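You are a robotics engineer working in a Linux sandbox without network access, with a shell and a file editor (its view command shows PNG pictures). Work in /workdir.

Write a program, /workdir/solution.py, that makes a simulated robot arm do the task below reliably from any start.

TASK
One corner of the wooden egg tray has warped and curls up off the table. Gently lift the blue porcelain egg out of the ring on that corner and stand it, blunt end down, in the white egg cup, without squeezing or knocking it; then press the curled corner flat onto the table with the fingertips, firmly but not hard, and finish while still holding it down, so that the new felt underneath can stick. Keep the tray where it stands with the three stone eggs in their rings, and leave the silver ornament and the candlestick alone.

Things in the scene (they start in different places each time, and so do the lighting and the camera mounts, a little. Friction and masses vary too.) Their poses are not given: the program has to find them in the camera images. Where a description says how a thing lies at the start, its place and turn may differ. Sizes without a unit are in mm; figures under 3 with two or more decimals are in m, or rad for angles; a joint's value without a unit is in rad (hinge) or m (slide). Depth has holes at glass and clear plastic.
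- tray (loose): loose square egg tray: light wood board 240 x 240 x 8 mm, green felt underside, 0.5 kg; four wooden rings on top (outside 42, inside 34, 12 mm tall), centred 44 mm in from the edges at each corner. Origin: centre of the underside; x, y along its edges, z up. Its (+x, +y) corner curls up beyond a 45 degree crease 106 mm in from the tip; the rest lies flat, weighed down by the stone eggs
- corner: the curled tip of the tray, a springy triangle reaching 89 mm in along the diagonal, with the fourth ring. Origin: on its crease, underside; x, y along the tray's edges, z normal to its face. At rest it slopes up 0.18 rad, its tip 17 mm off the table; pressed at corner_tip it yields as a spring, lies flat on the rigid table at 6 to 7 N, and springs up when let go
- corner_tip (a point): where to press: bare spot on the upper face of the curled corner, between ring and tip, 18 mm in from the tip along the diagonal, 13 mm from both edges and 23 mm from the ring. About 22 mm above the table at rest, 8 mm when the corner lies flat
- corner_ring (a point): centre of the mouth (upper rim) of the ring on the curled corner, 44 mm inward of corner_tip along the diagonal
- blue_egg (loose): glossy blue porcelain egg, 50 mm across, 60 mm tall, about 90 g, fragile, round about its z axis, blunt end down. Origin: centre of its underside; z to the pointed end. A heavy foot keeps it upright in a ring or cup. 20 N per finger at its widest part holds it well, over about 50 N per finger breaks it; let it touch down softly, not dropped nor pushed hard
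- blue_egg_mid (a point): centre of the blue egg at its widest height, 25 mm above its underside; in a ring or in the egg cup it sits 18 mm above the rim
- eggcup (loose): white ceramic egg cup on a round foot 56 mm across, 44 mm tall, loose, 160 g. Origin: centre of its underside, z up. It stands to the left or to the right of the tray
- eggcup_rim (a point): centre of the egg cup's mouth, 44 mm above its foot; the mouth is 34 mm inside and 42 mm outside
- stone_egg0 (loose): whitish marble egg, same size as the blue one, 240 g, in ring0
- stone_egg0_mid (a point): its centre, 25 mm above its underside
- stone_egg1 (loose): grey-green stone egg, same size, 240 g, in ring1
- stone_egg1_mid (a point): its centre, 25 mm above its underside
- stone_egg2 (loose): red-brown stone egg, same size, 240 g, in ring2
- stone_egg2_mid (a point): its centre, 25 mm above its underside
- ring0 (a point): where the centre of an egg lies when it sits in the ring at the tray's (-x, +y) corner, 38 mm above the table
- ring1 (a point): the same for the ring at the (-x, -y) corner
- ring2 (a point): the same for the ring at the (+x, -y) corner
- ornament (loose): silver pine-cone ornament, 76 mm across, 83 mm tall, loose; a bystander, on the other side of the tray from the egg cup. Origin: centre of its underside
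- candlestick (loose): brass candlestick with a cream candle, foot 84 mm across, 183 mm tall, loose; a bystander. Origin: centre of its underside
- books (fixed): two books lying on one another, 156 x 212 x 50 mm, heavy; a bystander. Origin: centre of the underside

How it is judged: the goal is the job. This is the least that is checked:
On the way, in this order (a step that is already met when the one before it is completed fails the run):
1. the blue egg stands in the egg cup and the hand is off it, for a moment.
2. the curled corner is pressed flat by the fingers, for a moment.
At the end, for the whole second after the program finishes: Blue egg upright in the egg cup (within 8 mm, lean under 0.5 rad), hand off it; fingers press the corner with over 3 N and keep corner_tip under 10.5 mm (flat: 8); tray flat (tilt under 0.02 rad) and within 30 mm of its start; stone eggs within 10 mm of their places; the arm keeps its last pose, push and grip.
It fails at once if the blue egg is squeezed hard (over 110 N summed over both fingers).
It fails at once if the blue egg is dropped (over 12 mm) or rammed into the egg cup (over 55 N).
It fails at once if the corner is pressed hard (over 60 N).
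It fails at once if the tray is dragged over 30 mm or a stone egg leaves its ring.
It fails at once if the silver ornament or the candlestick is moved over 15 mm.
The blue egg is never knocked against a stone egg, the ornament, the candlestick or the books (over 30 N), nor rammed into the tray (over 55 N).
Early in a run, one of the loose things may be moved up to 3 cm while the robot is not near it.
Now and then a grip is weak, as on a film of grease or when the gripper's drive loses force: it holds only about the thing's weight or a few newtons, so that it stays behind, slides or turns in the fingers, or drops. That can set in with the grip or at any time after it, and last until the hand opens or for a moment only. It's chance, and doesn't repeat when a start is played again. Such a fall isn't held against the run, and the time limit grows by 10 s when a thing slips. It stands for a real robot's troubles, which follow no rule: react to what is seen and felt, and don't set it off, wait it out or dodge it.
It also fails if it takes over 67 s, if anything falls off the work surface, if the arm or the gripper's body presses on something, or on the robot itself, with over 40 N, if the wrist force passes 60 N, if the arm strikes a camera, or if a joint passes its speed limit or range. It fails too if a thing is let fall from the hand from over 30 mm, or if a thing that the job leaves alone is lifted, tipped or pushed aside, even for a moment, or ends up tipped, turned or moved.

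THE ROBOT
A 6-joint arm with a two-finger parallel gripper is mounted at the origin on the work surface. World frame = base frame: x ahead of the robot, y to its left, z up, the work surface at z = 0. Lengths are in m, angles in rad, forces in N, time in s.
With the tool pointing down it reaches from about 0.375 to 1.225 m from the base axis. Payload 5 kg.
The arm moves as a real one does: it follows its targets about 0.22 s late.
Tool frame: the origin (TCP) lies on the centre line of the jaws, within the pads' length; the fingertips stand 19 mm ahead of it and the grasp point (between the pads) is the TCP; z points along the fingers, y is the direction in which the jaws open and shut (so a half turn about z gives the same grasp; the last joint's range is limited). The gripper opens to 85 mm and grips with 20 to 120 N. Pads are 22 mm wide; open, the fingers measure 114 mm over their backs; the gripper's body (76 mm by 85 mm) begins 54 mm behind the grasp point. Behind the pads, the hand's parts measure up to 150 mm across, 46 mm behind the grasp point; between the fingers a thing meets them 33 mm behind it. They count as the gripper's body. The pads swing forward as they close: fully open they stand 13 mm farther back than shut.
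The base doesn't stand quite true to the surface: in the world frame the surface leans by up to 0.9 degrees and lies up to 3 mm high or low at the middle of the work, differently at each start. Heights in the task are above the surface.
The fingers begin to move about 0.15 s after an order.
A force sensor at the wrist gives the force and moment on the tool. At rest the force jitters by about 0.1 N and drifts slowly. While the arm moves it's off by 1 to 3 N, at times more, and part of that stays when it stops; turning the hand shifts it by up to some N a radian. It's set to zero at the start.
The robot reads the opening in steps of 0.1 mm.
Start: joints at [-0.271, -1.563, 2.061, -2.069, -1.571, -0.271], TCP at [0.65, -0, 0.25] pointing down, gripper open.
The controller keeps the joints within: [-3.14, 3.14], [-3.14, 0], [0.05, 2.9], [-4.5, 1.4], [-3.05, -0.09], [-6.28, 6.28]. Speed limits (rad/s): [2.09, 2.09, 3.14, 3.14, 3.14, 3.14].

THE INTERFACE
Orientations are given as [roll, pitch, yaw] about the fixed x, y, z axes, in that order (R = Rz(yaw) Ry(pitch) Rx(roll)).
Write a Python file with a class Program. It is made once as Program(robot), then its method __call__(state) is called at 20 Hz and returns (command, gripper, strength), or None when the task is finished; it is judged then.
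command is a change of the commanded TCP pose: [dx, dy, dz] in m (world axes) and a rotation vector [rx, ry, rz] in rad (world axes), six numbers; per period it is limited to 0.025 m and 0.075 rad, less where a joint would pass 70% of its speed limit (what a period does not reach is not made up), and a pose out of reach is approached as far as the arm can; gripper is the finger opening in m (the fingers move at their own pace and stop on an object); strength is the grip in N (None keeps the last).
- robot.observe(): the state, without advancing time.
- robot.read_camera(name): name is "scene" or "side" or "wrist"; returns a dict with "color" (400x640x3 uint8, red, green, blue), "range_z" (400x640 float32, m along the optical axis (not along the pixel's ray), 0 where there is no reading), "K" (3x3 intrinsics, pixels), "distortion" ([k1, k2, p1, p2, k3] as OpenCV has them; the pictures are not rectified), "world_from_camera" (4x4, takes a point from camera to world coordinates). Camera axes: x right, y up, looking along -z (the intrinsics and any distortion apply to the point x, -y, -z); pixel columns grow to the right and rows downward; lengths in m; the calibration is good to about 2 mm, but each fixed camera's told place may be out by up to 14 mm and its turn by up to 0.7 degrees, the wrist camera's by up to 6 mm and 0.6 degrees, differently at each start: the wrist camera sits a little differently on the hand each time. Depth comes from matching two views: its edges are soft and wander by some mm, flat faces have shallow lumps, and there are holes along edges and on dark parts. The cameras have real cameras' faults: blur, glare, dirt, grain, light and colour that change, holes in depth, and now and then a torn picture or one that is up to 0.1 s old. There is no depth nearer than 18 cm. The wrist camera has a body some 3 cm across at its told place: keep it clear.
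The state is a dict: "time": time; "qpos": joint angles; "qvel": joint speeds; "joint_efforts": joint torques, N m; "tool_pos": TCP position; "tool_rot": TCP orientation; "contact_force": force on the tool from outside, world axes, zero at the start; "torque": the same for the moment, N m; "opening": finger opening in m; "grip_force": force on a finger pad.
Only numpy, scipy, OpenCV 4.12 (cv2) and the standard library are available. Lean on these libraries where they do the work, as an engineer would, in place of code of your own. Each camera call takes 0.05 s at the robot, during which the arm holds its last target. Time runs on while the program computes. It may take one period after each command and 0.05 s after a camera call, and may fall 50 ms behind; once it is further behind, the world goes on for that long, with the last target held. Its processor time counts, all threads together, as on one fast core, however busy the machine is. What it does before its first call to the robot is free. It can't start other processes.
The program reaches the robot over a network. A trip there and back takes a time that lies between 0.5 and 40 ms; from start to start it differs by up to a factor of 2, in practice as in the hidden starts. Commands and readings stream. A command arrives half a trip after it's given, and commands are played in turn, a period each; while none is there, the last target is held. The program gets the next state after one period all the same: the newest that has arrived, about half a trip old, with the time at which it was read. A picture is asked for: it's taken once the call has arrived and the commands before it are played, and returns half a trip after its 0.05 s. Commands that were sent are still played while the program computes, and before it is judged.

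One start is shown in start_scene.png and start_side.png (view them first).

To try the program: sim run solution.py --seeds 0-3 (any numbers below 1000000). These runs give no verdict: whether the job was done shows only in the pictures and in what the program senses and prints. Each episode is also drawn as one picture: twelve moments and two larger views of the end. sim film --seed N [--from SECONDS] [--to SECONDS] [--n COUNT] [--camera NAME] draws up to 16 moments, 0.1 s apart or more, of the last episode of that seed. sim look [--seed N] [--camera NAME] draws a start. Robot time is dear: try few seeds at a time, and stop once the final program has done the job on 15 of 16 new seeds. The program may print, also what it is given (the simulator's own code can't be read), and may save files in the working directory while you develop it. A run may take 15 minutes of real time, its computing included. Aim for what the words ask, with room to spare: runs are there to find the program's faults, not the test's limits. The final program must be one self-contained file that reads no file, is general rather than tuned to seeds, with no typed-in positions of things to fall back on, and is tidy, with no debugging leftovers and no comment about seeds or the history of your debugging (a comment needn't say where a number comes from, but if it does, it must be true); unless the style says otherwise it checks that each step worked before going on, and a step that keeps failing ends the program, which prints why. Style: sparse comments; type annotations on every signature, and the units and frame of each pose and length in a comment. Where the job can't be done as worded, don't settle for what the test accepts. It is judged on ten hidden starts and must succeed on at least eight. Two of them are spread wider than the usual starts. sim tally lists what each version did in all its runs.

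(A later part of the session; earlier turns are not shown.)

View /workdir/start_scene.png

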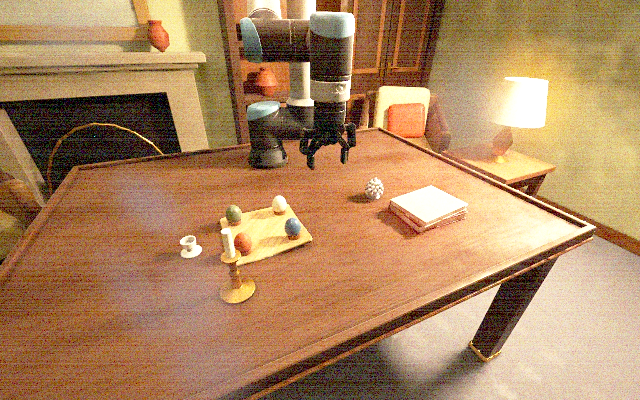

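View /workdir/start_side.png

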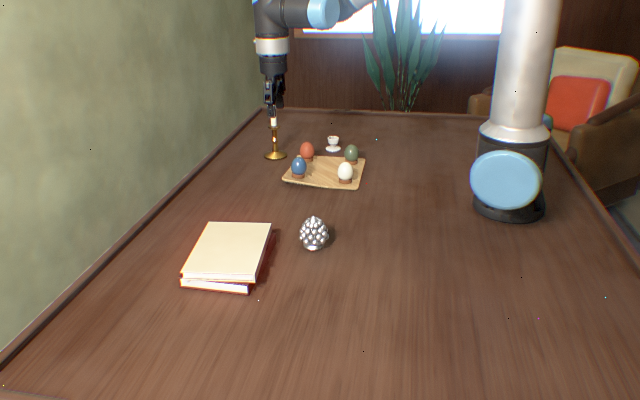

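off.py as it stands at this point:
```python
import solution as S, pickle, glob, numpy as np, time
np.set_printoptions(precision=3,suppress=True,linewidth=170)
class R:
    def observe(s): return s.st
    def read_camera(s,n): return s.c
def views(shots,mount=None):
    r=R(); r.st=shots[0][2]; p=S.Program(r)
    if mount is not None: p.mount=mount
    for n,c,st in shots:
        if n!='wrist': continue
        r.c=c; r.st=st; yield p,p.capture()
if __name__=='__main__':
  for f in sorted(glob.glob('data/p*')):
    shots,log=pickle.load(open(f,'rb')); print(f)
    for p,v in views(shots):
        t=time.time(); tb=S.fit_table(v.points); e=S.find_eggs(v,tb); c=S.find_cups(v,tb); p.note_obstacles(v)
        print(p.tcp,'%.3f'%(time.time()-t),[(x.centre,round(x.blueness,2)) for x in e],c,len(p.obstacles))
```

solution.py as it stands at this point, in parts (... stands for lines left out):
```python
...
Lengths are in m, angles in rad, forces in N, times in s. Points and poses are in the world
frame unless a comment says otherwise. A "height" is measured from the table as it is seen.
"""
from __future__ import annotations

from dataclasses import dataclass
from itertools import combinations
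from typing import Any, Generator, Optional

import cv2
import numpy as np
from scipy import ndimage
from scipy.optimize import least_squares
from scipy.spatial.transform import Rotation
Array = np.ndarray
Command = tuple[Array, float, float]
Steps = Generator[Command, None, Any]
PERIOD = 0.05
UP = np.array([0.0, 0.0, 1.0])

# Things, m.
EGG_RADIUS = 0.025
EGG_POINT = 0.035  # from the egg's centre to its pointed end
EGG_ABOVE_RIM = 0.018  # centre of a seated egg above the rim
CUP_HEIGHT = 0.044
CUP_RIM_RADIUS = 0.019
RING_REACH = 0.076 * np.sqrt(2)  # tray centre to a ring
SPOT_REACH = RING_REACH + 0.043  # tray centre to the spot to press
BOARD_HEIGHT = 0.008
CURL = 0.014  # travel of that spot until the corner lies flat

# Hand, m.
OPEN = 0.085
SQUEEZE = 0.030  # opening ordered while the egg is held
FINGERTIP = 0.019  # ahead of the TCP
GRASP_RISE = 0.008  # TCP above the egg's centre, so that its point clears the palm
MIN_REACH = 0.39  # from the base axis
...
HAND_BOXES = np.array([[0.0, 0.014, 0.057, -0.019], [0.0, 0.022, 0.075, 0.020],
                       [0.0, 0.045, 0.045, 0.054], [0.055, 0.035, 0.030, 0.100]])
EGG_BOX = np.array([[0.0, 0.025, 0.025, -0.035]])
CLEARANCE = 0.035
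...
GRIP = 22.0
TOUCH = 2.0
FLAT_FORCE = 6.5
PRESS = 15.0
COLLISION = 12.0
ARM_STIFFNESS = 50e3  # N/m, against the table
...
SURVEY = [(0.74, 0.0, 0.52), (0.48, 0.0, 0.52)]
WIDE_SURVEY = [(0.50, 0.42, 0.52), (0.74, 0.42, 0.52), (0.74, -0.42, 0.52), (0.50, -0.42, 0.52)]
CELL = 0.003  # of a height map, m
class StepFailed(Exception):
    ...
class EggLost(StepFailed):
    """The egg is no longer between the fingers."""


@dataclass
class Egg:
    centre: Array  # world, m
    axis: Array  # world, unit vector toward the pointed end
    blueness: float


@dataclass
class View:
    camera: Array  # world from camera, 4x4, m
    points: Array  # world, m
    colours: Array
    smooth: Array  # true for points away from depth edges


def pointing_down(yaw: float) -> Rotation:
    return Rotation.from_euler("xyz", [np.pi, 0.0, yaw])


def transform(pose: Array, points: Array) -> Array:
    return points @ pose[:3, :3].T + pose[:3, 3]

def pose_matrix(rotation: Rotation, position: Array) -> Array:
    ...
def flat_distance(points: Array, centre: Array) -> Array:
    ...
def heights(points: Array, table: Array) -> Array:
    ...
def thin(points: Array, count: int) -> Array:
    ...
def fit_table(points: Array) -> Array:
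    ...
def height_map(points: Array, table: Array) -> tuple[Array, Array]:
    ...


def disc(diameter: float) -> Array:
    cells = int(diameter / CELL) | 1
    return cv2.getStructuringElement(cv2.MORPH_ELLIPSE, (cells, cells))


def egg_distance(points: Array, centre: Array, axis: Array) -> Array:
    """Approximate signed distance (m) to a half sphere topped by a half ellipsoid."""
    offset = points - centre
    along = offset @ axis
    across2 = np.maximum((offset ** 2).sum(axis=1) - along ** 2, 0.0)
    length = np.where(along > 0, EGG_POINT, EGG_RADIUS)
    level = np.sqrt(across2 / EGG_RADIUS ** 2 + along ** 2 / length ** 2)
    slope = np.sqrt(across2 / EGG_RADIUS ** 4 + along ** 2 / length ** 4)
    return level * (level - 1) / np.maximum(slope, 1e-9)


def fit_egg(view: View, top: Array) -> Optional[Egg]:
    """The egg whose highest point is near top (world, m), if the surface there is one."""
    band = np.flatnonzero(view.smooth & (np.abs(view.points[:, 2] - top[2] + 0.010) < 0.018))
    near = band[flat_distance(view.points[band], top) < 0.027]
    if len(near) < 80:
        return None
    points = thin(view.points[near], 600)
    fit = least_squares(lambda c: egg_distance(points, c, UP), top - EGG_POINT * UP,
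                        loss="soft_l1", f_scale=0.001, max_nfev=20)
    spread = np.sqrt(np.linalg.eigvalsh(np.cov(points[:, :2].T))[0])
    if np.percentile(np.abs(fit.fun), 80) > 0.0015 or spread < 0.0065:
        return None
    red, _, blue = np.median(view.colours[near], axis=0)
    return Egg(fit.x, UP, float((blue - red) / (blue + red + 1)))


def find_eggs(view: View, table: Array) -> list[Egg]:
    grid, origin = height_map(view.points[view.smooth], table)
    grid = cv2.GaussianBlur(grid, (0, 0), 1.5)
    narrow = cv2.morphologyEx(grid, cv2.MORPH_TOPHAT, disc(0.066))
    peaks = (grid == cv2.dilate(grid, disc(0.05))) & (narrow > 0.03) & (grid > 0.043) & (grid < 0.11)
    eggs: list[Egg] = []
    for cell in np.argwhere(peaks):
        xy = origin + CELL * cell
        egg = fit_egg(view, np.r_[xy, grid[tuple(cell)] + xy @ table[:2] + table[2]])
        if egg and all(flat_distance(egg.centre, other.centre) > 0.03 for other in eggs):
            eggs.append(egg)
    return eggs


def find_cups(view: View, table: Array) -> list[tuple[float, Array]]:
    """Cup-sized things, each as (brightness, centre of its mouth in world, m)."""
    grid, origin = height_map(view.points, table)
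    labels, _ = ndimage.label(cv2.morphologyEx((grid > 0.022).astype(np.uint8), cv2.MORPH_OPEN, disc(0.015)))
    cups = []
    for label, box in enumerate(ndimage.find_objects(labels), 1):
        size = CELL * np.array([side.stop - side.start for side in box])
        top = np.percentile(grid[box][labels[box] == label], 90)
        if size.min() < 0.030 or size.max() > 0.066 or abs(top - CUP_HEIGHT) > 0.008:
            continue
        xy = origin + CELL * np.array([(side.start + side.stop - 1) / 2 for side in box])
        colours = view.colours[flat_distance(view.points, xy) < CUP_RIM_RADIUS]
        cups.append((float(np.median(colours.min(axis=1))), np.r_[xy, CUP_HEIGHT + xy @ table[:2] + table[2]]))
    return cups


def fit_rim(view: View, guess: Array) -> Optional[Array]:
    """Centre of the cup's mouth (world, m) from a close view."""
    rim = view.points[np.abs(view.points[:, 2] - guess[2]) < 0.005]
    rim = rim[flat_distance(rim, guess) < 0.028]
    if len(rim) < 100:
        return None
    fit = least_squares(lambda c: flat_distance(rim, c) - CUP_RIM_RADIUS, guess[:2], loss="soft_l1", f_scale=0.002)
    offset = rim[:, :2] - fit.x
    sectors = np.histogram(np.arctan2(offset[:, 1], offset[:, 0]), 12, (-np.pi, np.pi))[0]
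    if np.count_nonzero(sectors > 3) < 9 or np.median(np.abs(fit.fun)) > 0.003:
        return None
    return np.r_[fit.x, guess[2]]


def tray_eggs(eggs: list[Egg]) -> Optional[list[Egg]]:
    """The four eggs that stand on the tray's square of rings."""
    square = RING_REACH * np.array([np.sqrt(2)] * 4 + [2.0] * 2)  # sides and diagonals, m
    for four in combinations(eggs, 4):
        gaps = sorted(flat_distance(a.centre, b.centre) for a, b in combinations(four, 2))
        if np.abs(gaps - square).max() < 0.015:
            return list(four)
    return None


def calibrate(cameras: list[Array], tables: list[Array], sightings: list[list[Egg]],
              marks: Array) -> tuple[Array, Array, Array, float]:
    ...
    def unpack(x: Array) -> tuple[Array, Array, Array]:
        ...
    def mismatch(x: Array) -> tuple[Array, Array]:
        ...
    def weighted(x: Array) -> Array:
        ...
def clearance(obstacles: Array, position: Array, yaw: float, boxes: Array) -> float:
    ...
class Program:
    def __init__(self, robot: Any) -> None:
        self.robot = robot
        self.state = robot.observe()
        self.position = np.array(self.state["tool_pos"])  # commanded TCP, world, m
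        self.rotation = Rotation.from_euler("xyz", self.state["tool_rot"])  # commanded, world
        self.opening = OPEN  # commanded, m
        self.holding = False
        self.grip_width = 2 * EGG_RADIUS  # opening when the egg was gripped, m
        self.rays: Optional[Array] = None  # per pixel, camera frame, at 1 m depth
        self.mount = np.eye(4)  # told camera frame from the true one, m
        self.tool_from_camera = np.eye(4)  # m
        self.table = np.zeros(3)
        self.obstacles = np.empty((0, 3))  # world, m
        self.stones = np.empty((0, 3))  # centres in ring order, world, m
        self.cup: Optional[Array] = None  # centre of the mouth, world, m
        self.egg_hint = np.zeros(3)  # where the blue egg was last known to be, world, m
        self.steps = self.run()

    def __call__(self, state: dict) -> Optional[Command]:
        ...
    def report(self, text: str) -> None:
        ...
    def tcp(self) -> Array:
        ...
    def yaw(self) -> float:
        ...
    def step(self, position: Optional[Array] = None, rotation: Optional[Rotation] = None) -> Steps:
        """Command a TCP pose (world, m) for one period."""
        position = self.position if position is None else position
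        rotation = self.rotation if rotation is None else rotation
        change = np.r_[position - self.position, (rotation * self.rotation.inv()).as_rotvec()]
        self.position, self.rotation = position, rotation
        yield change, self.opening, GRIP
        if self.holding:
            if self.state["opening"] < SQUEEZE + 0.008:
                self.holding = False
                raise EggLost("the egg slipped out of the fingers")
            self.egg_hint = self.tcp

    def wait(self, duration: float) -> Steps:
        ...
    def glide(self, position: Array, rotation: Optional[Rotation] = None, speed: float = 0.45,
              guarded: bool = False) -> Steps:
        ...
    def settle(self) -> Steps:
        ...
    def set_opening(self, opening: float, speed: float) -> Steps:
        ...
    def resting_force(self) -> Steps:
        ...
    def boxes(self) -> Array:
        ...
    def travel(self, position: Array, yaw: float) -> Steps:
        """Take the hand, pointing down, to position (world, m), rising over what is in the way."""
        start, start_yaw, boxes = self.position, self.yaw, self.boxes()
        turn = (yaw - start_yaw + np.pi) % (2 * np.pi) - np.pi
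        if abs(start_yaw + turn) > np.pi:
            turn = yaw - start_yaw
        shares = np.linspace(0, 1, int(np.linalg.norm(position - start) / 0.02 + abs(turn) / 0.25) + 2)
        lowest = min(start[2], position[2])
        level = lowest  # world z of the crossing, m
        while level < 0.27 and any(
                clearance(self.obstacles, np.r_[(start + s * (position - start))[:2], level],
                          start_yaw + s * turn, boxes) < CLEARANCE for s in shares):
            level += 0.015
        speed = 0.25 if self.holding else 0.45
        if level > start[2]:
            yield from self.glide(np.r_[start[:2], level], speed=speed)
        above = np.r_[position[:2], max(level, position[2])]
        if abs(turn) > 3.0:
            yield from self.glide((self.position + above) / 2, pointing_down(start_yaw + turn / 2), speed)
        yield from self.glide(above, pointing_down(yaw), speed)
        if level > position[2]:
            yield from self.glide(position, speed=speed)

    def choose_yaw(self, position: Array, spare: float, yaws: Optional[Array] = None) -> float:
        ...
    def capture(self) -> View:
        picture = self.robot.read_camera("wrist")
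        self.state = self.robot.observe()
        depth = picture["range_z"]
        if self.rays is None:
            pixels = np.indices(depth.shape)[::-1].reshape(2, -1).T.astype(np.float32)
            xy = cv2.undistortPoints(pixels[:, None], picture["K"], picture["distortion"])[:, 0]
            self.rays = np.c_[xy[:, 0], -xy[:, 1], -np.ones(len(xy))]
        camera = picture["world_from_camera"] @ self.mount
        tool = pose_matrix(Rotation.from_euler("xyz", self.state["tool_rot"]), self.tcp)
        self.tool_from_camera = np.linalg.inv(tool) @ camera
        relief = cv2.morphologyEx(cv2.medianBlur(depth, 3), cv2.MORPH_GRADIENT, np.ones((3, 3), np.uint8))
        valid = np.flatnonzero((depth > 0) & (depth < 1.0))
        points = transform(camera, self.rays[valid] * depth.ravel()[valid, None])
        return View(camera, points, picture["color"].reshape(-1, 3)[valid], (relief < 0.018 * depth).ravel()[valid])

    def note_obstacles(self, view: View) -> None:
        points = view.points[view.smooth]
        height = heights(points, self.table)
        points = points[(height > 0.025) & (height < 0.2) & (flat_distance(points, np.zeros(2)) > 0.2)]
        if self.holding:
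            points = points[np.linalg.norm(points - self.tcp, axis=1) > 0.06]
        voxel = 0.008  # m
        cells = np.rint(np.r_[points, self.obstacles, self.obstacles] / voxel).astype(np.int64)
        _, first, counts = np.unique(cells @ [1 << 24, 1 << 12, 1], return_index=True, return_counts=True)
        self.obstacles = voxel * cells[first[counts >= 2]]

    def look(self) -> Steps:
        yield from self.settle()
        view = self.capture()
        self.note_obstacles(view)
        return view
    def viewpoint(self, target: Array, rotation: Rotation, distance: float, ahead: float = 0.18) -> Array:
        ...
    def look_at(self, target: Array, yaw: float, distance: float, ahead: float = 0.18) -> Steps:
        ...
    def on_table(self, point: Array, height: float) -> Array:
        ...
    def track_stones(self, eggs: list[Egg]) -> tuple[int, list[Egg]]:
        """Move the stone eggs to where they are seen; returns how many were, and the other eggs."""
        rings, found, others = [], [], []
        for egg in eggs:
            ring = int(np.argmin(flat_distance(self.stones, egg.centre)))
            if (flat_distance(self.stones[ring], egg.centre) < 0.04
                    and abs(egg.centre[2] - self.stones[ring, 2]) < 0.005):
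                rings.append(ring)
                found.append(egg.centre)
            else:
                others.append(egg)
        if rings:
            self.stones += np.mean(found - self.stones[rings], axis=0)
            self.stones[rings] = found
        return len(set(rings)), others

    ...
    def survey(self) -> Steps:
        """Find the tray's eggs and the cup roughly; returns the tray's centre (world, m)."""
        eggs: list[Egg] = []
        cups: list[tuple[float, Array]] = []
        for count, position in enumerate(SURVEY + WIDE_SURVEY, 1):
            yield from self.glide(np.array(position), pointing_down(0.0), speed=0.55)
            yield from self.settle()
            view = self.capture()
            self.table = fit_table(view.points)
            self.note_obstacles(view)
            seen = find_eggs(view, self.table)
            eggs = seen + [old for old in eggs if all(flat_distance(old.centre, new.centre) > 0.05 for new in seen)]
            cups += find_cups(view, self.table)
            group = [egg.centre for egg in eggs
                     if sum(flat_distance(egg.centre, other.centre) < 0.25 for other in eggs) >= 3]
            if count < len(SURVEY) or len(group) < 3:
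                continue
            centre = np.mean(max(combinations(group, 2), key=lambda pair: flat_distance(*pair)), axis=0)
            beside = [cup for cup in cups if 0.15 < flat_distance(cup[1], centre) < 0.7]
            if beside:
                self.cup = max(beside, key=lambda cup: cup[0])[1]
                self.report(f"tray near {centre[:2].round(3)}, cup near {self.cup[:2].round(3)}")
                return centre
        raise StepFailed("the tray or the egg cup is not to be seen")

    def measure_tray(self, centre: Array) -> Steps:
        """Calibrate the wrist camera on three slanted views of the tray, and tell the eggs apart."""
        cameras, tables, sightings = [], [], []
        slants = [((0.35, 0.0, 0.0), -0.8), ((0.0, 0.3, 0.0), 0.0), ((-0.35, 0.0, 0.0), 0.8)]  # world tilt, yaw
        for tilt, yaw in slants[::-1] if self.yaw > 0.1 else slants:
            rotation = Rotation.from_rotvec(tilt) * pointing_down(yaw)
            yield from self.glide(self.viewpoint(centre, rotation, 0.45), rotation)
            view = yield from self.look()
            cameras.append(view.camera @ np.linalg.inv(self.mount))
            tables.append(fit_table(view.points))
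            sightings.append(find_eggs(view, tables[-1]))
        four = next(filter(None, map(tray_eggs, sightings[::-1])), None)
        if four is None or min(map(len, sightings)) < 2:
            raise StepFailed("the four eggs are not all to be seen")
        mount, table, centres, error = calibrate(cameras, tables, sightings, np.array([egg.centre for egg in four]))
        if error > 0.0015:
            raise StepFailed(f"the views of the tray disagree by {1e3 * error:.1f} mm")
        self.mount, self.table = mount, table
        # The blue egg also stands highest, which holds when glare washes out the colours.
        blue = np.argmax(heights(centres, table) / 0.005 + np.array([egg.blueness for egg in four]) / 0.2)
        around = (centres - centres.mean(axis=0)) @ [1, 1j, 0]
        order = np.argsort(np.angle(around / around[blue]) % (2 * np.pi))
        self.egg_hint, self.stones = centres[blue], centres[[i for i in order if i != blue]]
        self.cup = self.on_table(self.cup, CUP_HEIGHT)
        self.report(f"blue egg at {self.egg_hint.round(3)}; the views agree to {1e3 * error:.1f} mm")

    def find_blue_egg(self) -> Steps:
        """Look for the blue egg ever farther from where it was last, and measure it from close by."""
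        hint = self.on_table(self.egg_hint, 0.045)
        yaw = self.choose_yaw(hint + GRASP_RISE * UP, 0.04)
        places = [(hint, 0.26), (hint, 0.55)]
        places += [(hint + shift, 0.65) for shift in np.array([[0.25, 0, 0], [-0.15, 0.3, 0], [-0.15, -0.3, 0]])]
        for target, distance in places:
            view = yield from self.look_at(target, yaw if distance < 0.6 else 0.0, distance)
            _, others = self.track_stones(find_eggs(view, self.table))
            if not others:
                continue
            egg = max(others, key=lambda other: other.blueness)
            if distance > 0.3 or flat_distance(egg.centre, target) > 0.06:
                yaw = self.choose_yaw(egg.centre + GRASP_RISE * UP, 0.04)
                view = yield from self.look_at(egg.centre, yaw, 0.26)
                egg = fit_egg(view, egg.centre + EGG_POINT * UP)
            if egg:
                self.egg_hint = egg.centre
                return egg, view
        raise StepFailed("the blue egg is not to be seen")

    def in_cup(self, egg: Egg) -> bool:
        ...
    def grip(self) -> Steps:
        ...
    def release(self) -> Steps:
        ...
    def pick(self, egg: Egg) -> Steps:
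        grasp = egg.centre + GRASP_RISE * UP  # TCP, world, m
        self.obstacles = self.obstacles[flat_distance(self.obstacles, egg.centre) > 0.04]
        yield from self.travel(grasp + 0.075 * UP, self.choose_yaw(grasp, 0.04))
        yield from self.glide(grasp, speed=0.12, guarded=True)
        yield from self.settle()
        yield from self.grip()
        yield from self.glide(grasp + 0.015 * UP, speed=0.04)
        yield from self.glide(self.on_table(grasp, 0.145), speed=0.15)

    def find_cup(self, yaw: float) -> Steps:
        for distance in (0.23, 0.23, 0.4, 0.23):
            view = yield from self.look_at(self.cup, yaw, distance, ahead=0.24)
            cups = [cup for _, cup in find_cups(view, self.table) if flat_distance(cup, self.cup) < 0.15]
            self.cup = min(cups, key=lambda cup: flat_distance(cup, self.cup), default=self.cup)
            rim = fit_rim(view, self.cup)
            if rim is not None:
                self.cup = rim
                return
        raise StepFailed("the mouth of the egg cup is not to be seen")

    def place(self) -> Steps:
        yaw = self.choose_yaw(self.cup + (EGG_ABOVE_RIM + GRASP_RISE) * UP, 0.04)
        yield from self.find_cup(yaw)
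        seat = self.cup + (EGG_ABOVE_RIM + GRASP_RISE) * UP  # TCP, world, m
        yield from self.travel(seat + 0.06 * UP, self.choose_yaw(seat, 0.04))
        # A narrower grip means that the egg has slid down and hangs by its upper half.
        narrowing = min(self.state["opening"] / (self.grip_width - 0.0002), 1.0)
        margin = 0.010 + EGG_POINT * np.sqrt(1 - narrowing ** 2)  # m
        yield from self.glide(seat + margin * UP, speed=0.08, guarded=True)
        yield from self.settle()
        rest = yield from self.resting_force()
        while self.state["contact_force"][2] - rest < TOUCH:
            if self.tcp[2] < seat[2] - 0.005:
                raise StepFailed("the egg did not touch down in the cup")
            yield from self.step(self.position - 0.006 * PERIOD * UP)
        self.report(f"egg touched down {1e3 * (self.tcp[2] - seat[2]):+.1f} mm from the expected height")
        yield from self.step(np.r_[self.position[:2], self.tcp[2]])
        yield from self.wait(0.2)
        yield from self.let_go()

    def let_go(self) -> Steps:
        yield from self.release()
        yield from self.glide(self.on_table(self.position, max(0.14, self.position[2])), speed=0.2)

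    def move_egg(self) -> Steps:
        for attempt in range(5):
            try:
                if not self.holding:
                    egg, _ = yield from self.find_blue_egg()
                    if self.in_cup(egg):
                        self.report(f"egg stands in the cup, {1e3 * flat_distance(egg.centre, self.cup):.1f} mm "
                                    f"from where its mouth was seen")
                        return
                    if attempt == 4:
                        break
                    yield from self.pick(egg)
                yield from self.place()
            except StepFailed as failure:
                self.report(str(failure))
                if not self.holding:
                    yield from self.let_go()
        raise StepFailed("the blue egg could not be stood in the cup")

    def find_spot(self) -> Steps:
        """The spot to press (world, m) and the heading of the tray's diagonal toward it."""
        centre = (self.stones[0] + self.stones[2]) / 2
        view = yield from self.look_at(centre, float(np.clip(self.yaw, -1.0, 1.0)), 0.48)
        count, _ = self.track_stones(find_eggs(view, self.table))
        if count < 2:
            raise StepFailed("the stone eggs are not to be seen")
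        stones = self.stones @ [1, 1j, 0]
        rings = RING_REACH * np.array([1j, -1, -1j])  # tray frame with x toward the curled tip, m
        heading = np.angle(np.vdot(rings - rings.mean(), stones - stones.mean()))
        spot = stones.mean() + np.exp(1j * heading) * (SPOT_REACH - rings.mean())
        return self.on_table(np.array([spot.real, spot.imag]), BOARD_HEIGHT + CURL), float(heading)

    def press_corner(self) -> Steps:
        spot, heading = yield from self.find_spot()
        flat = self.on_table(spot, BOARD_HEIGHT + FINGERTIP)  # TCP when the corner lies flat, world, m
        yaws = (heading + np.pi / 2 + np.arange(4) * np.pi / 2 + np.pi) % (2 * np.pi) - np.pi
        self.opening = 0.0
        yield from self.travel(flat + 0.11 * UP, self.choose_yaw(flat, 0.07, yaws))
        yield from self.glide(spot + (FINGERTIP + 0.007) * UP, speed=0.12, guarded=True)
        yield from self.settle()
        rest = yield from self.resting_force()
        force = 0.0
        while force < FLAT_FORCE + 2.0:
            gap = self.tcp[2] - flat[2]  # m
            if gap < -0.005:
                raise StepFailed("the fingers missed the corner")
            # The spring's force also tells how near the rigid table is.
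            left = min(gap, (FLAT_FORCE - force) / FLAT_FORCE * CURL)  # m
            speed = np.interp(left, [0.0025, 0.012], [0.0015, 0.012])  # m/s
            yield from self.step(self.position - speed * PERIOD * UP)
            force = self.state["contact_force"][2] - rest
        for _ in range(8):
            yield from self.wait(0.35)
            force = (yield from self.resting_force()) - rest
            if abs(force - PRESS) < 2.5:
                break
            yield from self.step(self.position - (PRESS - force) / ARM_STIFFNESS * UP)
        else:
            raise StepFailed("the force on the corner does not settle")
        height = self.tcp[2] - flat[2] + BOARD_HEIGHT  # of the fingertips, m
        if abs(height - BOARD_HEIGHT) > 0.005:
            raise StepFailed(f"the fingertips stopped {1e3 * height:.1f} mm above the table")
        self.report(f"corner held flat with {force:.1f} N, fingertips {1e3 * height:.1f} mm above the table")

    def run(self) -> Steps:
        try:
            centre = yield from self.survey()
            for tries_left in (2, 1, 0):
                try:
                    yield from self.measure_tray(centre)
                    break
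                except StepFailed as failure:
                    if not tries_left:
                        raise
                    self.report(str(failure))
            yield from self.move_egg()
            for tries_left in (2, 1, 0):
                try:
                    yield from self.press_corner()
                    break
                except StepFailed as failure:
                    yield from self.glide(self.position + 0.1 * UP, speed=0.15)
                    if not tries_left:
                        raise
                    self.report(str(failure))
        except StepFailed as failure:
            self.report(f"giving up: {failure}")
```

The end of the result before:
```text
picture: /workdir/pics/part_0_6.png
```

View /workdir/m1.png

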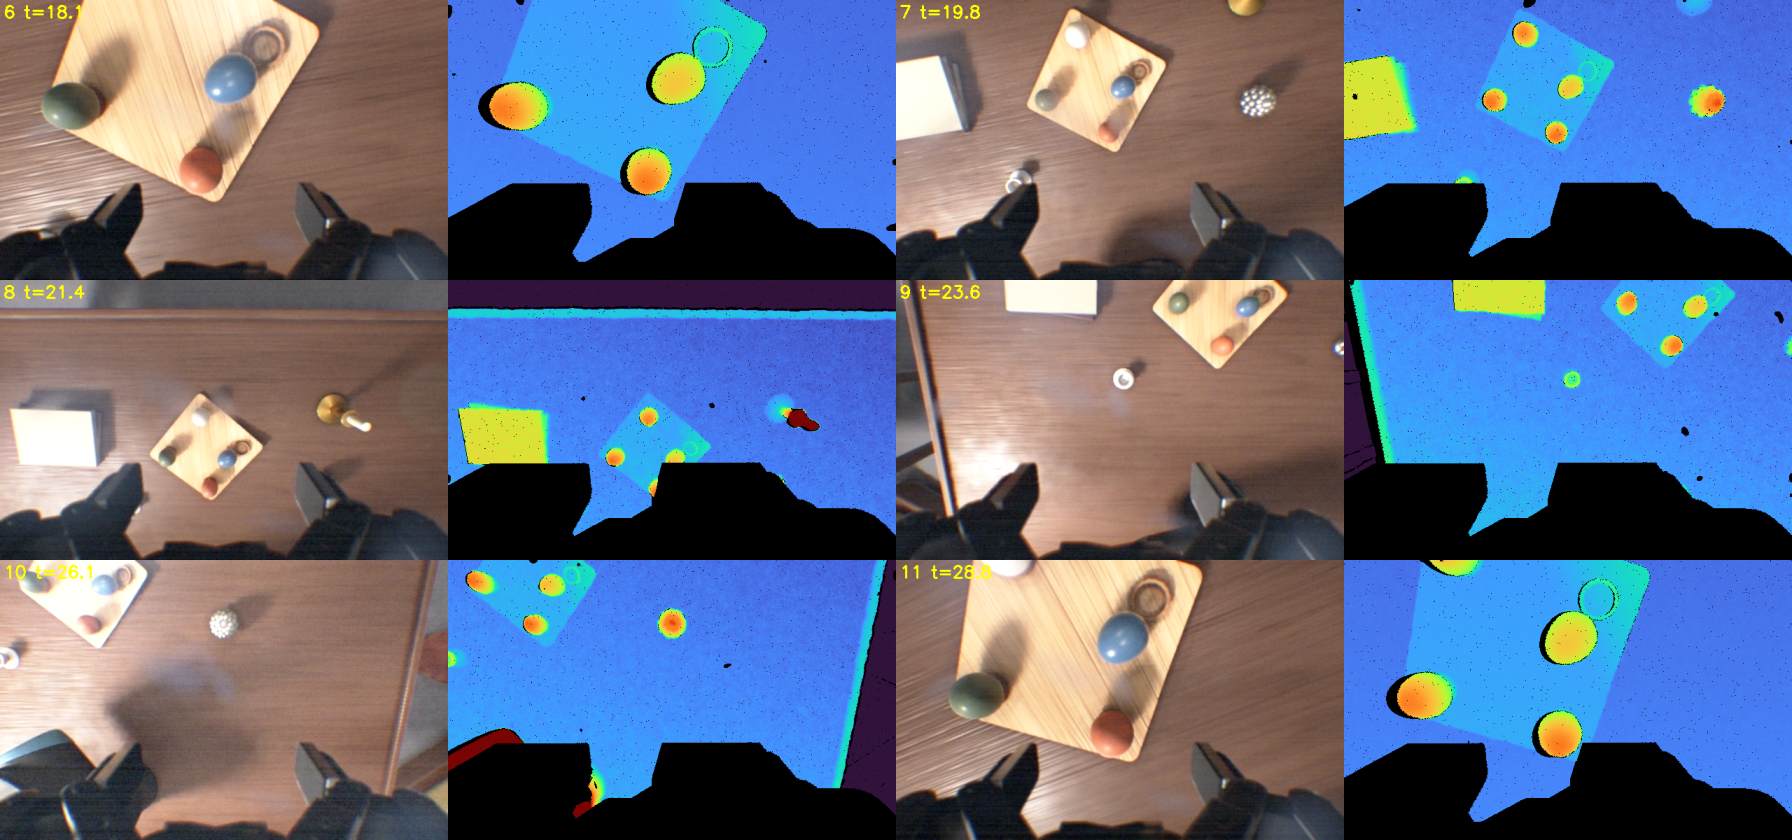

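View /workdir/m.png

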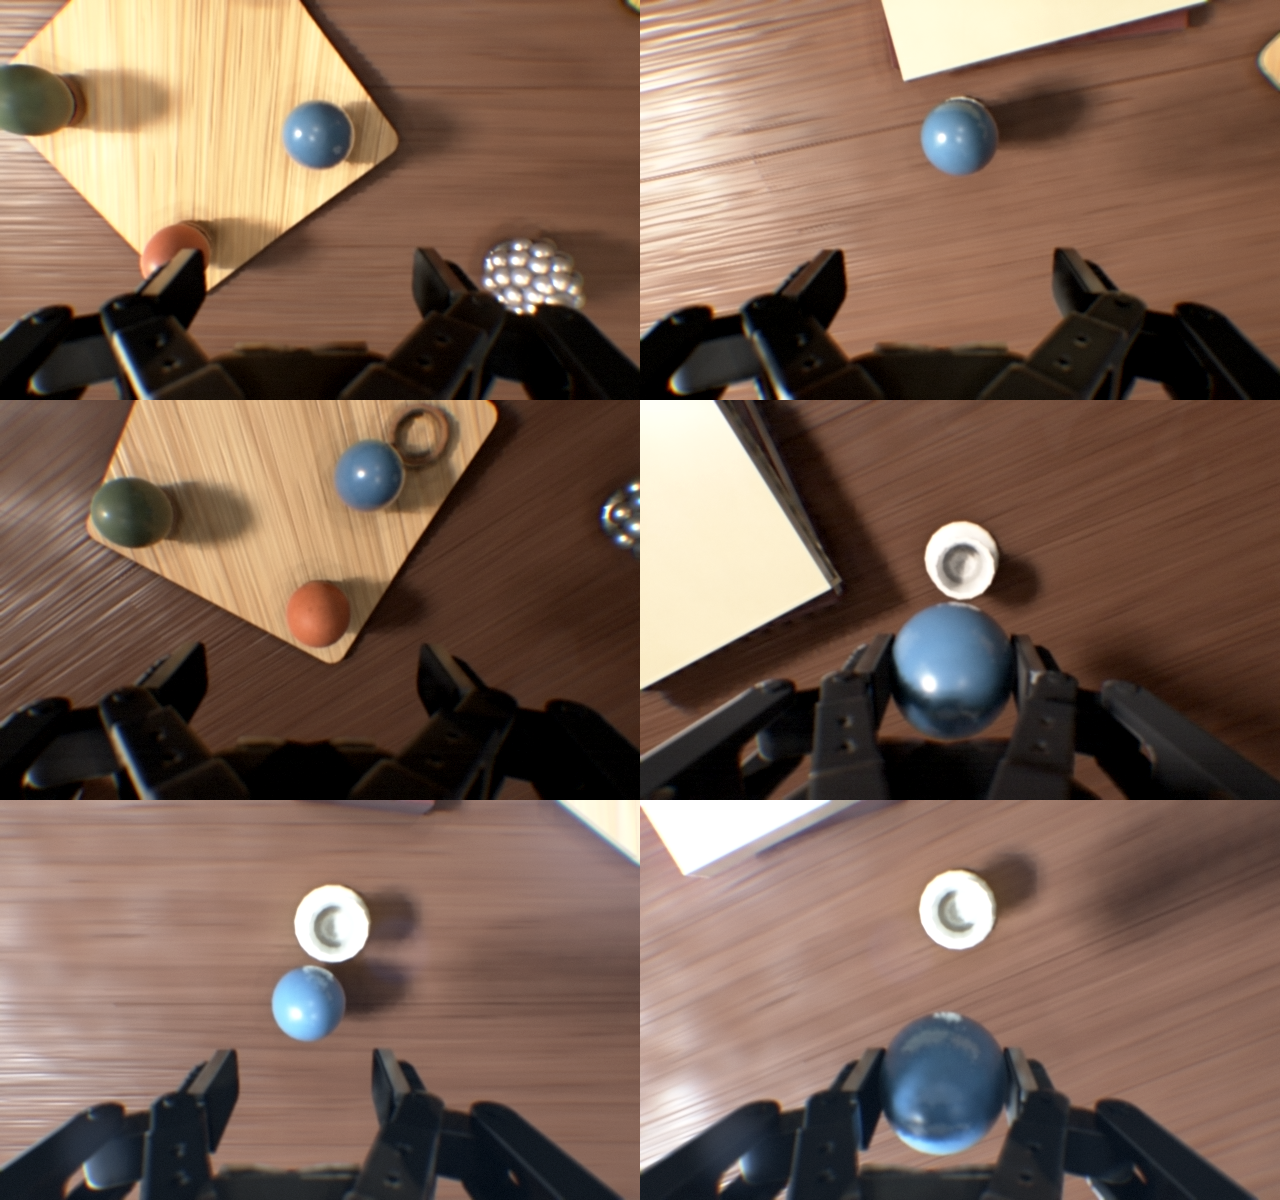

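```bash
cd /workdir; python3 - <<'E'
s=open('solution.py').read()
def rep(a,b):
    global s
    assert s.count(a)==1,a
    s=s.replace(a,b)
def between(a,b,new):
    global s
    i=s.index(a); j=s.index(b,i); s=s[:i]+new+s[j:]
rep("CUP_HEIGHT = 0.044\n","MAX_LEAN = 0.35  # rad, of an egg that counts as standing\nCUP_HEIGHT = 0.044\n")
rep('''    axis: Array  # world, unit vector toward the pointed end
''','''    lean: Array  # rad, a vector in world xy toward the pointed end
''')
rep('''    smooth: Array  # true for points away from depth edges
''','''    smooth: Array  # true for points away from depth edges
    depth: Array  # the picture, m
    intrinsics: Array
''')
between("def egg_distance","def find_eggs",'''def sectors_filled(points: Array, centre: Array) -> int:
    """How many of twelve sectors around centre hold points."""
    offset = points[:, :2] - centre[:2]
    return int(np.count_nonzero(np.histogram(np.arctan2(offset[:, 1], offset[:, 0]), 12, (-np.pi, np.pi))[0] > 3))


def egg_distance(pose: Array, points: Array) -> Array:
    """Approximate signed distance (m) to an egg given by its centre (world, m) and optional lean (rad)."""
    axis = UP if len(pose) == 3 else Rotation.from_rotvec([-pose[4], pose[3], 0.0]).apply(UP)
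    offset = points - pose[:3]
    along = offset @ axis
    across2 = np.maximum((offset ** 2).sum(axis=1) - along ** 2, 0.0)
    length = np.where(along > 0, EGG_POINT, EGG_RADIUS)
    level = np.sqrt(across2 / EGG_RADIUS ** 2 + along ** 2 / length ** 2)
    slope = np.sqrt(across2 / EGG_RADIUS ** 4 + along ** 2 / length ** 4)
    return level * (level - 1) / np.maximum(slope, 1e-9)


def fit_egg(view: View, top: Array, any_lean: bool) -> Optional[Egg]:
    """The egg whose highest point is near top (world, m), if the surface there is one."""
    band = np.flatnonzero(view.smooth & (np.abs(view.points[:, 2] - top[2] + 0.008) < 0.018))
    near = band[flat_distance(view.points[band], top) < 0.027]
    if len(near) < 80:
        return None
    points = thin(view.points[near], 500)
    if np.linalg.eigvalsh(np.cov(points[:, :2].T))[0] < 0.0065 ** 2:
        return None

    def solve(start: Array) -> Any:
        return least_squares(egg_distance, start, args=(points,), loss="soft_l1", f_scale=0.001,
                             x_scale=[1, 1, 1, 50, 50][:len(start)], max_nfev=15, ftol=1e-3)

    fit, lean = solve(top - EGG_POINT * UP), np.zeros(2)
    if any_lean:
        leaning = min((solve(np.r_[top - 0.028 * UP, start]) for start in ([1, 0], [-0.5, 0.9], [-0.5, -0.9])),
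                      key=lambda result: result.cost)
        if np.linalg.norm(leaning.x[3:]) > 0.2 and leaning.cost < 0.8 * fit.cost:
            fit, lean = leaning, leaning.x[3:]
    if np.percentile(np.abs(fit.fun), 80) > 0.0015:
        return None
    red, _, blue = np.median(view.colours[near], axis=0)
    return Egg(fit.x[:3], lean, float((blue - red) / (blue + red + 1)))


''')
rep("def find_eggs(view: View, table: Array) -> list[Egg]:","def find_eggs(view: View, table: Array, any_lean: bool = False) -> list[Egg]:")
rep('''        egg = fit_egg(view, np.r_[xy, grid[tuple(cell)] + xy @ table[:2] + table[2]])
''','''        top = np.r_[xy, grid[tuple(cell)] + xy @ table[:2] + table[2]]
        egg = fit_egg(view, top, False) or (fit_egg(view, top, True) if any_lean else None)
''')
between("def find_cups","def fit_rim",'''def find_cups(view: View, table: Array) -> list[tuple[float, Array]]:
    """Free-standing, cup-sized things, each as (likeness to a cup, centre of its mouth in world, m)."""
    grid, origin = height_map(view.points, table)
    raised = cv2.morphologyEx((grid > 0.022).astype(np.uint8), cv2.MORPH_CLOSE, disc(0.015))
    labels, _ = ndimage.label(cv2.morphologyEx(raised, cv2.MORPH_OPEN, disc(0.009)))
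    cups = []
    for label, box in enumerate(ndimage.find_objects(labels), 1):
        size = CELL * np.array([side.stop - side.start for side in box])
        top = np.percentile(grid[box][labels[box] == label], 90)
        if size.min() < 0.024 or size.max() > 0.066 or abs(top - CUP_HEIGHT) > 0.008:
            continue
        xy = origin + CELL * np.array([(side.start + side.stop - 1) / 2 for side in box])
        around = view.points[flat_distance(view.points, xy) < 0.07]
        free = sectors_filled(around[heights(around, table) < 0.012], xy)
        if free >= 8:
            likeness = free - (np.abs(size - 0.045).sum() + abs(top - CUP_HEIGHT)) / 0.005
            cups.append((float(likeness), np.r_[xy, CUP_HEIGHT + xy @ table[:2] + table[2]]))
    return cups


''')
between("    offset = rim[:, :2] - fit.x","        return None\n    return np.r_[fit.x","    if sectors_filled(rim, fit.x) < 7 or np.median(np.abs(fit.fun)) > 0.003:\n")
rep("def tray_eggs(",'''def tray_centre(eggs: list[Egg]) -> Optional[Array]:
    """Centre of the tray at the eggs' level (world, m), from two eggs across its diagonal."""
    for a, b in combinations(eggs, 2):
        if abs(flat_distance(a.centre, b.centre) - 2 * RING_REACH) < 0.025:
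            return (a.centre + b.centre) / 2
    return None


def tray_eggs(''')
rep('''        return View(camera, points, picture["color"].reshape(-1, 3)[valid], (relief < 0.018 * depth).ravel()[valid])
''','''        smooth = (relief < 0.018 * depth).ravel()[valid]
        return View(camera, points, picture["color"].reshape(-1, 3)[valid], smooth, depth, picture["K"])
''')
between("    def note_obstacles","        if self.holding:\n            points",'''    def note_obstacles(self, view: View) -> None:
        """Forget the obstacle points that the view sees through, and add those that it shows."""
        optical = transform(np.linalg.inv(view.camera), self.obstacles) * [1, -1, -1]
        pixels = optical @ view.intrinsics.T / np.maximum(optical[:, 2:], 0.01)
        nearest = cv2.erode(cv2.medianBlur(view.depth, 3), np.ones((7, 7), np.uint8))
        behind = ndimage.map_coordinates(nearest, [pixels[:, 1], pixels[:, 0]], order=0)
        self.obstacles = self.obstacles[behind < np.abs(optical[:, 2]) + 0.012]
        points = view.points[view.smooth]
        height = heights(points, self.table)
        points = points[(height > 0.018) & (height < 0.2) & (flat_distance(points, np.zeros(2)) > 0.2)]
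''')
between("            group = [egg","            beside =",'''            centre = tray_centre(eggs)
            if count < len(SURVEY) or centre is None:
                continue
''')
rep('''            sightings.append(find_eggs(view, tables[-1]))
''','''            sightings.append(find_eggs(view, tables[-1]))
            if (seen := tray_centre(sightings[-1])) is not None:
                self.centre = seen
''')
rep("self.viewpoint(centre, rotation, 0.45)","self.viewpoint(self.centre, rotation, 0.46)")
rep("def measure_tray(self, centre: Array)","def measure_tray(self)")
rep('"""Find the tray\'s eggs and the cup roughly; returns the tray\'s centre (world, m)."""','"""Find the tray and the cup roughly."""')
rep('''                self.cup = max(beside, key=lambda cup: cup[0])[1]
''','''                self.centre, self.cup = centre, max(beside, key=lambda cup: cup[0])[1]
''')
rep("                return centre\n","                return\n")
rep("        self.cup: Optional[Array] = None  # centre of the mouth, world, m\n","        self.centre = np.zeros(3)  # of the tray, world, m\n        self.cup = np.zeros(3)  # centre of the mouth, world, m\n")
rep("if error > 0.0015","if error > 0.0011")
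rep('''            self.stones[rings] = found
''','''            self.stones[rings] = found
        self.centre = (self.stones[0] + self.stones[2]) / 2
''')
between("    def find_blue_egg","    def grip(",'''    def tray_heading(self) -> float:
        """World heading (rad) of the tray's diagonal toward the curled tip."""
        stones = (self.stones - self.stones.mean(axis=0)) @ [1, 1j, 0]
        return float(np.angle(np.vdot([1j, -1, -1j], stones)))

    def watch_egg(self, egg: Egg) -> Steps:
        """Measure the egg again and again until it lies still; None if it leaves the view."""
        track = [egg.centre]  # world, m
        for _ in range(16):
            yield from self.wait(0.1)
            view = self.capture()
            egg = fit_egg(view, track[-1] + 0.031 * UP, True)
            if egg is None:
                _, others = self.track_stones(find_eggs(view, self.table, True))
                if not others:
                    return None
                egg = max(others, key=lambda other: other.blueness)
            track.append(egg.centre)
            if len(track) >= 3 and np.ptp(track[-3:], axis=0).max() < 0.002:
                return Egg(np.mean(track[-3:], axis=0), egg.lean, egg.blueness)
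        return None

    def find_blue_egg(self) -> Steps:
        """Look for the blue egg ever farther from where it was last, and measure it from close by."""
        hint = self.on_table(self.egg_hint, 0.045)
        yaw = self.choose_yaw(self.egg_hint + GRASP_RISE * UP, 0.04)
        places = [(hint, 0.27), (hint, 0.55)]
        places += [(hint + shift, 0.65) for shift in np.array([[0.25, 0, 0], [-0.15, 0.3, 0], [-0.15, -0.3, 0]])]
        for target, distance in places:
            view = yield from self.look_at(target, yaw if distance < 0.6 else 0.0, distance)
            _, others = self.track_stones(find_eggs(view, self.table, True))
            if not others:
                continue
            egg = max(others, key=lambda other: other.blueness)
            self.egg_hint = egg.centre
            if distance > 0.3 or flat_distance(egg.centre, target) > 0.06:
                yield from self.look_at(egg.centre, self.choose_yaw(egg.centre + GRASP_RISE * UP, 0.04), 0.27)
            egg = yield from self.watch_egg(egg)
            if egg:
                return egg
        raise StepFailed("the blue egg is not to be seen at rest")

    def in_cup(self, egg: Egg) -> bool:
        seated = abs(heights(egg.centre, self.table) - CUP_HEIGHT - EGG_ABOVE_RIM) < 0.004
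        return bool(seated and flat_distance(egg.centre, self.cup) < 0.05)

''')
rep('''        yield from self.travel(grasp + 0.075 * UP, self.choose_yaw(grasp, 0.04))
''','''        yaws = None
        if not egg.standing:
            yaws = wrap(np.arctan2(egg.lean[1], egg.lean[0]) + np.add.outer([0, np.pi], [-0.3, 0, 0.3]).ravel())
        yield from self.travel(grasp + 0.075 * UP, self.choose_yaw(grasp, 0.04, yaws))
''')
rep('''    blueness: float

''','''    blueness: float

    @property
    def standing(self) -> bool:
        return bool(np.linalg.norm(self.lean) < MAX_LEAN)

''')
rep("def pointing_down(",'''def wrap(angle: Array) -> Array:
    return (angle + np.pi) % (2 * np.pi) - np.pi


def pointing_down(''')
between("        turn = (yaw - start_yaw +","        shares =","        turn = yaw - start_yaw\n")
between("    def find_cup(self","    def let_go",'''    def find_cup(self, yaw: float) -> Steps:
        for distance in (0.23, 0.26, 0.5, 0.23):
            view = yield from self.look_at(self.cup, yaw, distance, ahead=0.24)
            cups = find_cups(view, self.table)
            if cups:
                self.cup = max(cups, key=lambda cup: cup[0])[1]
            rim = fit_rim(view, self.cup) if distance < 0.3 else None
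            if rim is not None:
                self.cup = rim
                return
        raise StepFailed("the mouth of the egg cup is not to be seen")

    def set_down(self, centre: Array, yaws: Optional[Array] = None) -> Steps:
        """Lower the egg by feel until its centre rests at about centre (world, m), and let go."""
        seat = centre + GRASP_RISE * UP  # TCP, world, m
        yield from self.travel(seat + 0.06 * UP, self.choose_yaw(seat, 0.04, yaws))
        # A narrower grip means that the egg has slid down and hangs by its upper half.
        narrowing = min(self.state["opening"] / (self.grip_width - 0.0002), 1.0)
        margin = 0.010 + 1.2 * EGG_POINT * np.sqrt(1 - narrowing ** 2)  # m
        yield from self.glide(seat + margin * UP, speed=0.08, guarded=True)
        yield from self.settle()
        rest = yield from self.resting_force()
        # A weak grip lets the egg slide up unfelt, so the way down is bounded too.
        while (gap := self.tcp[2] - seat[2]) > -0.004:
            if self.state["contact_force"][2] - rest > (TOUCH if gap < 0.004 else 2 * TOUCH):
                break
            yield from self.step(self.position - 0.006 * PERIOD * UP)
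        self.report(f"egg set down {1e3 * gap:+.1f} mm from the expected height")
        yield from self.step(np.r_[self.position[:2], self.tcp[2]])
        yield from self.wait(0.2)
        yield from self.let_go()
        self.egg_hint = centre

    def place_in_cup(self) -> Steps:
        yield from self.find_cup(self.choose_yaw(self.cup + (EGG_ABOVE_RIM + GRASP_RISE) * UP, 0.04))
        yield from self.set_down(self.cup + EGG_ABOVE_RIM * UP)

    def stand_up(self) -> Steps:
        """Lay a leaning egg on the middle of the tray, where it can roll upright between the rings."""
        yaws = wrap(self.tray_heading() + np.pi / 4 + np.arange(4) * np.pi / 2)
        yield from self.set_down(self.on_table(self.centre, BOARD_HEIGHT + EGG_RADIUS), yaws)

''')
between("    def move_egg","        self.opening = 0.0",'''    def move_egg(self) -> Steps:
        for tries_left in range(5, -1, -1):
            try:
                if not self.holding:
                    egg = yield from self.find_blue_egg()
                    if self.in_cup(egg) and egg.standing:
                        self.report(f"egg stands in the cup, {1e3 * flat_distance(egg.centre, self.cup):.1f} mm "
                                    f"from where the mouth was seen, leaning {np.linalg.norm(egg.lean):.1f} rad")
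                        return
                    if not tries_left:
                        break
                    yield from self.pick(egg)
                yield from self.place_in_cup() if egg.standing else self.stand_up()
            except StepFailed as failure:
                self.report(str(failure))
                if not self.holding:
                    yield from self.let_go()
        raise StepFailed("the blue egg could not be stood in the cup")

    def press_corner(self) -> Steps:
        if self.opening < OPEN:
            self.opening = OPEN
        view = yield from self.look_at(self.centre, float(np.clip(self.yaw, -1.0, 1.0)), 0.48)
        count, _ = self.track_stones(find_eggs(view, self.table))
        if count < 2:
            raise StepFailed("the stone eggs are not to be seen")
        heading = self.tray_heading()
        spot = self.centre + SPOT_REACH * np.array([np.cos(heading), np.sin(heading), 0.0])  # world, m
        flat = self.on_table(spot, BOARD_HEIGHT + FINGERTIP)  # TCP when the corner lies flat, world, m
        yaws = wrap(heading + np.arange(4) * np.pi / 2)
'''.replace("        if self.opening < OPEN:\n            self.opening = OPEN\n",""))
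rep("spot + (FINGERTIP + 0.007) * UP","flat + (CURL + 0.007) * UP")
rep("    def run(self)",'''    def retry(self, action: Callable[[], Steps]) -> Steps:
        for tries_left in (2, 1, 0):
            try:
                return (yield from action())
            except StepFailed as failure:
                yield from self.glide(np.r_[self.position[:2], max(self.position[2], 0.14)], speed=0.15)
                if not tries_left:
                    raise
                self.report(str(failure))

    def run(self)''')
between("            centre = yield from self.survey()","        except StepFailed as failure:\n            self.report(f\"giving",'''            yield from self.retry(self.survey)
            yield from self.retry(self.measure_tray)
            yield from self.move_egg()
            yield from self.retry(self.press_corner)
''')
rep("import Any, Generator","import Any, Callable, Generator")
open('solution.py','w').write(s)
E
cat > off2.py <<'E'
from off import *
import sys
for f in sorted(glob.glob('data/r*')):
    shots,log,msgs,mount,table,obs=pickle.load(open(f,'rb')); print(f)
    for i,(p,v) in enumerate(views(shots[:12],mount)):
        p.table=table; t=time.time(); e=S.find_eggs(v,table,True); t1=time.time(); c=S.find_cups(v,table); p.note_obstacles(v)
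        out=[]
        for x in e:
            y=S.fit_egg(v,x.centre+.031*S.UP,True) if x.blueness>0.04 else x
            out.append((x.centre*1e3).round().tolist()+[round(x.blueness,2)]+([x.lean] if x.lean.any() else [])+(['None'] if y is None else ['close',y.centre*1e3,y.lean] if y.lean.any() else []))
        print(i,'%.2f'%(t1-t),out,[(round(a,1),b) for a,b in c],len(p.obstacles))
E
python3 off2.py | sed 's/array//g; s/\.0,/,/g'
```

```text
data/r1799221436.02_15495.pkl
0 0.12 [[555, 163, 46, 0.24], [615, -37, 40, -0.04], [685, 98, 41, -0.31]] [] 1196
1 0.07 [[481, 36, 39, 0.0], [552, 163, 46, 0.24], [614, -35, 40, -0.03], [685, 98, 41, -0.32]] [(10, ([0.439, 0.341, 0.049]))] 1553
2 0.08 [[480, 36, 39, -0.04], [553, 164, 46, 0.19], [614, -35, 39, -0.07], [685, 99, 41, -0.37]] [] 1674
3 0.04 [[480, 36, 39, -0.0], [553, 164, 47, 0.26], [614, -36, 39, -0.03], [685, 99, 41, -0.37]] [(10, ([0.423, 0.332, 0.049]))] 1777
4 0.07 [[481, 35, 39, 0.0], [553, 163, 46, 0.26], [614, -35, 39, -0.01], [685, 99, 41, -0.31]] [(9.6, ([0.424, 0.33 , 0.049]))] 1873
5 0.03 [[553, 163, 46, 0.31], [685, 98, 41, -0.37]] [] 1879
6 0.02 [[377, 349, 40, 0.3]] [] 1952
7 0.02 [[377, 349, 29, 0.27]] [] 1981
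8 0.05 [] [(11.2, ([0.427, 0.331, 0.049]))] 1944
9 0.06 [[427, 332, 66, 0.29]] [] 2005
10 0.07 [[480, 35, 39, -0.01], [614, -35, 39, -0.04], [685, 99, 41, -0.36]] [] 1954
data/r1799221440.06_15496.pkl
0 0.02 [[571, -150, 40, 0.21], [638, 48, 37, -0.11], [704, -89, 35, -0.07]] [] 870
1 0.07 [[502, -20, 36, -0.45], [571, -151, 40, 0.22], [637, 47, 38, -0.07]] [(10.7, ([0.517, 0.302, 0.047]))] 1261
2 0.04 [[502, -20, 36, -0.5], [571, -150, 40, 0.2], [638, 47, 37, -0.14], [705, -89, 35, -0.1]] [(5.5, ([0.496, 0.314, 0.047])), (3.1, ([0.514, 0.404, 0.049]))] 1519
3 0.09 [[502, -20, 36, -0.46], [571, -150, 40, 0.22], [638, 47, 37, -0.09], [705, -90, 35, -0.07]] [(9.5, ([0.489, 0.317, 0.047]))] 1607
4 0.04 [[502, -20, 36, -0.46], [571, -150, 40, 0.23], [638, 47, 37, -0.09], [704, -88, 35, -0.06]] [] 1682
5 0.02 [[571, -150, 39, 0.23]] [] 1704
6 0.03 [[501, -20, 36, -0.48], [565, -106, 30, 0.23], [637, 47, 37, -0.13]] [(5.6, ([ 0.429, -0.256,  0.039]))] 1746
7 0.01 [] [(10.7, ([0.486, 0.312, 0.047]))] 1786
8 0.02 [[489, 313, 64, 0.25]] [] 1857
9 0.13 [[502, -20, 36, -0.47], [638, 47, 37, -0.1], [704, -89, 35, -0.08]] [] 1770
data/r1799221443.53_15498.pkl
0 0.04 [[578, -113, 46, 0.17], [602, 93, 41, -0.11], [697, -27, 40, -0.07]] [(9.3, ([0.577, 0.406, 0.047]))] 1739
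1 0.16 [[483, -1, 43, -0.43], [578, -113, 47, 0.18], [604, 92, 41, -0.12]] [(11.3, ([0.584, 0.403, 0.046]))] 2012
2 0.07 [[484, -0, 42, -0.55], [578, -114, 47, 0.1], [603, 93, 41, -0.25], [697, -27, 40, -0.14]] [] 2222
3 0.09 [[483, -0, 42, -0.45], [578, -114, 47, 0.19], [603, 93, 40, -0.16], [697, -27, 40, -0.07]] [(4, ([0.597, 0.382, 0.046]))] 2281
4 0.04 [[484, -0, 42, -0.4], [578, -114, 47, 0.21], [603, 93, 41, -0.11], [697, -26, 40, 0.0]] [] 2393
5 0.02 [[484, -1, 41, -0.42], [578, -115, 46, 0.21]] [] 2391
6 0.04 [[580, -110, 46, 0.21, 'close', ([ 577.523, -113.922,   46.436]), ([0.188, 0.324])]] [] 2416
7 0.01 [] [(11.8, ([0.602, 0.391, 0.046]))] 2465
8 0.07 [[603, 395, 63, 0.21, 'close', ([600.463, 392.492,  63.78 ]), ([0.219, 0.216])]] [] 2547
9 0.05 [[483, -1, 42, -0.46], [603, 93, 41, -0.15], [697, -26, 40, -0.07]] [] 2528
data/r1799221472.90_15494.pkl
0 0.07 [[483, 39, 42, -0.38], [580, 155, 41, -0.09], [599, -51, 45, 0.13], [696, 59, 39, -0.06]] [] 1432
1 0.06 [[482, 39, 42, -0.38], [579, 155, 41, -0.08], [597, -52, 45, 0.15]] [(10, ([0.369, 0.293, 0.05 ]))] 1707
2 0.05 [[481, 39, 41, -0.42], [579, 155, 40, -0.05], [598, -52, 45, 0.1], [695, 58, 39, -0.11]] [] 1843
3 0.12 [[482, 38, 41, -0.32], [579, 156, 41, -0.08], [598, -52, 45, 0.16], [695, 58, 38, -0.06]] [(8.4, ([0.399, 0.287, 0.049]))] 1955
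4 0.04 [[482, 39, 41, -0.29], [579, 155, 40, -0.06], [597, -52, 45, 0.18], [695, 58, 39, 0.0]] [(8.4, ([0.394, 0.286, 0.049]))] 2041
5 0.03 [[598, -53, 44, 0.18]] [] 2074
6 0.04 [[481, 39, 40, -0.39], [573, -17, 35, 0.19, ([-0.372,  1.   ]), 'close', ([573.027, -16.42 ,  34.825]), ([-0.389,  1.031])], [578, 155, 40, -0.09]] [] 2091
7 0.10 [[482, 39, 41, -0.32], [574, -16, 35, 0.18, ([-0.351,  0.964]), 'close', ([573.96 , -15.94 ,  35.503]), ([-0.361,  0.979])], [579, 155, 41, -0.1], [696, 58, 39, -0.03]] [] 2109
8 0.11 [[572, -8, 39, 0.15, ([ 0.9  , -1.585]), 'None'], [696, 59, 39, -0.05]] [] 2382
9 0.08 [[480, 40, 42, -0.37], [573, -14, 36, 0.16, ([-0.412,  0.977]), 'close', ([572.709, -13.045,  36.793]), ([-0.488,  1.098])], [578, 156, 40, -0.12]] [(11.5, ([0.396, 0.285, 0.049]))] 2617
10 0.15 [[483, 37, 42, -0.17], [574, -17, 36, 0.14, ([-0.304,  1.012]), 'close', ([574.236, -17.272,  35.631]), ([-0.297,  0.923])]] [(6.3, ([0.397, 0.273, 0.049]))] 2944
11 0.06 [[481, 39, 40, -0.4], [573, -16, 35, 0.2, ([-0.392,  0.997]), 'close', ([573.383, -15.885,  34.725]), ([-0.42 ,  1.015])], [578, 155, 40, -0.07]] [] 2951
```

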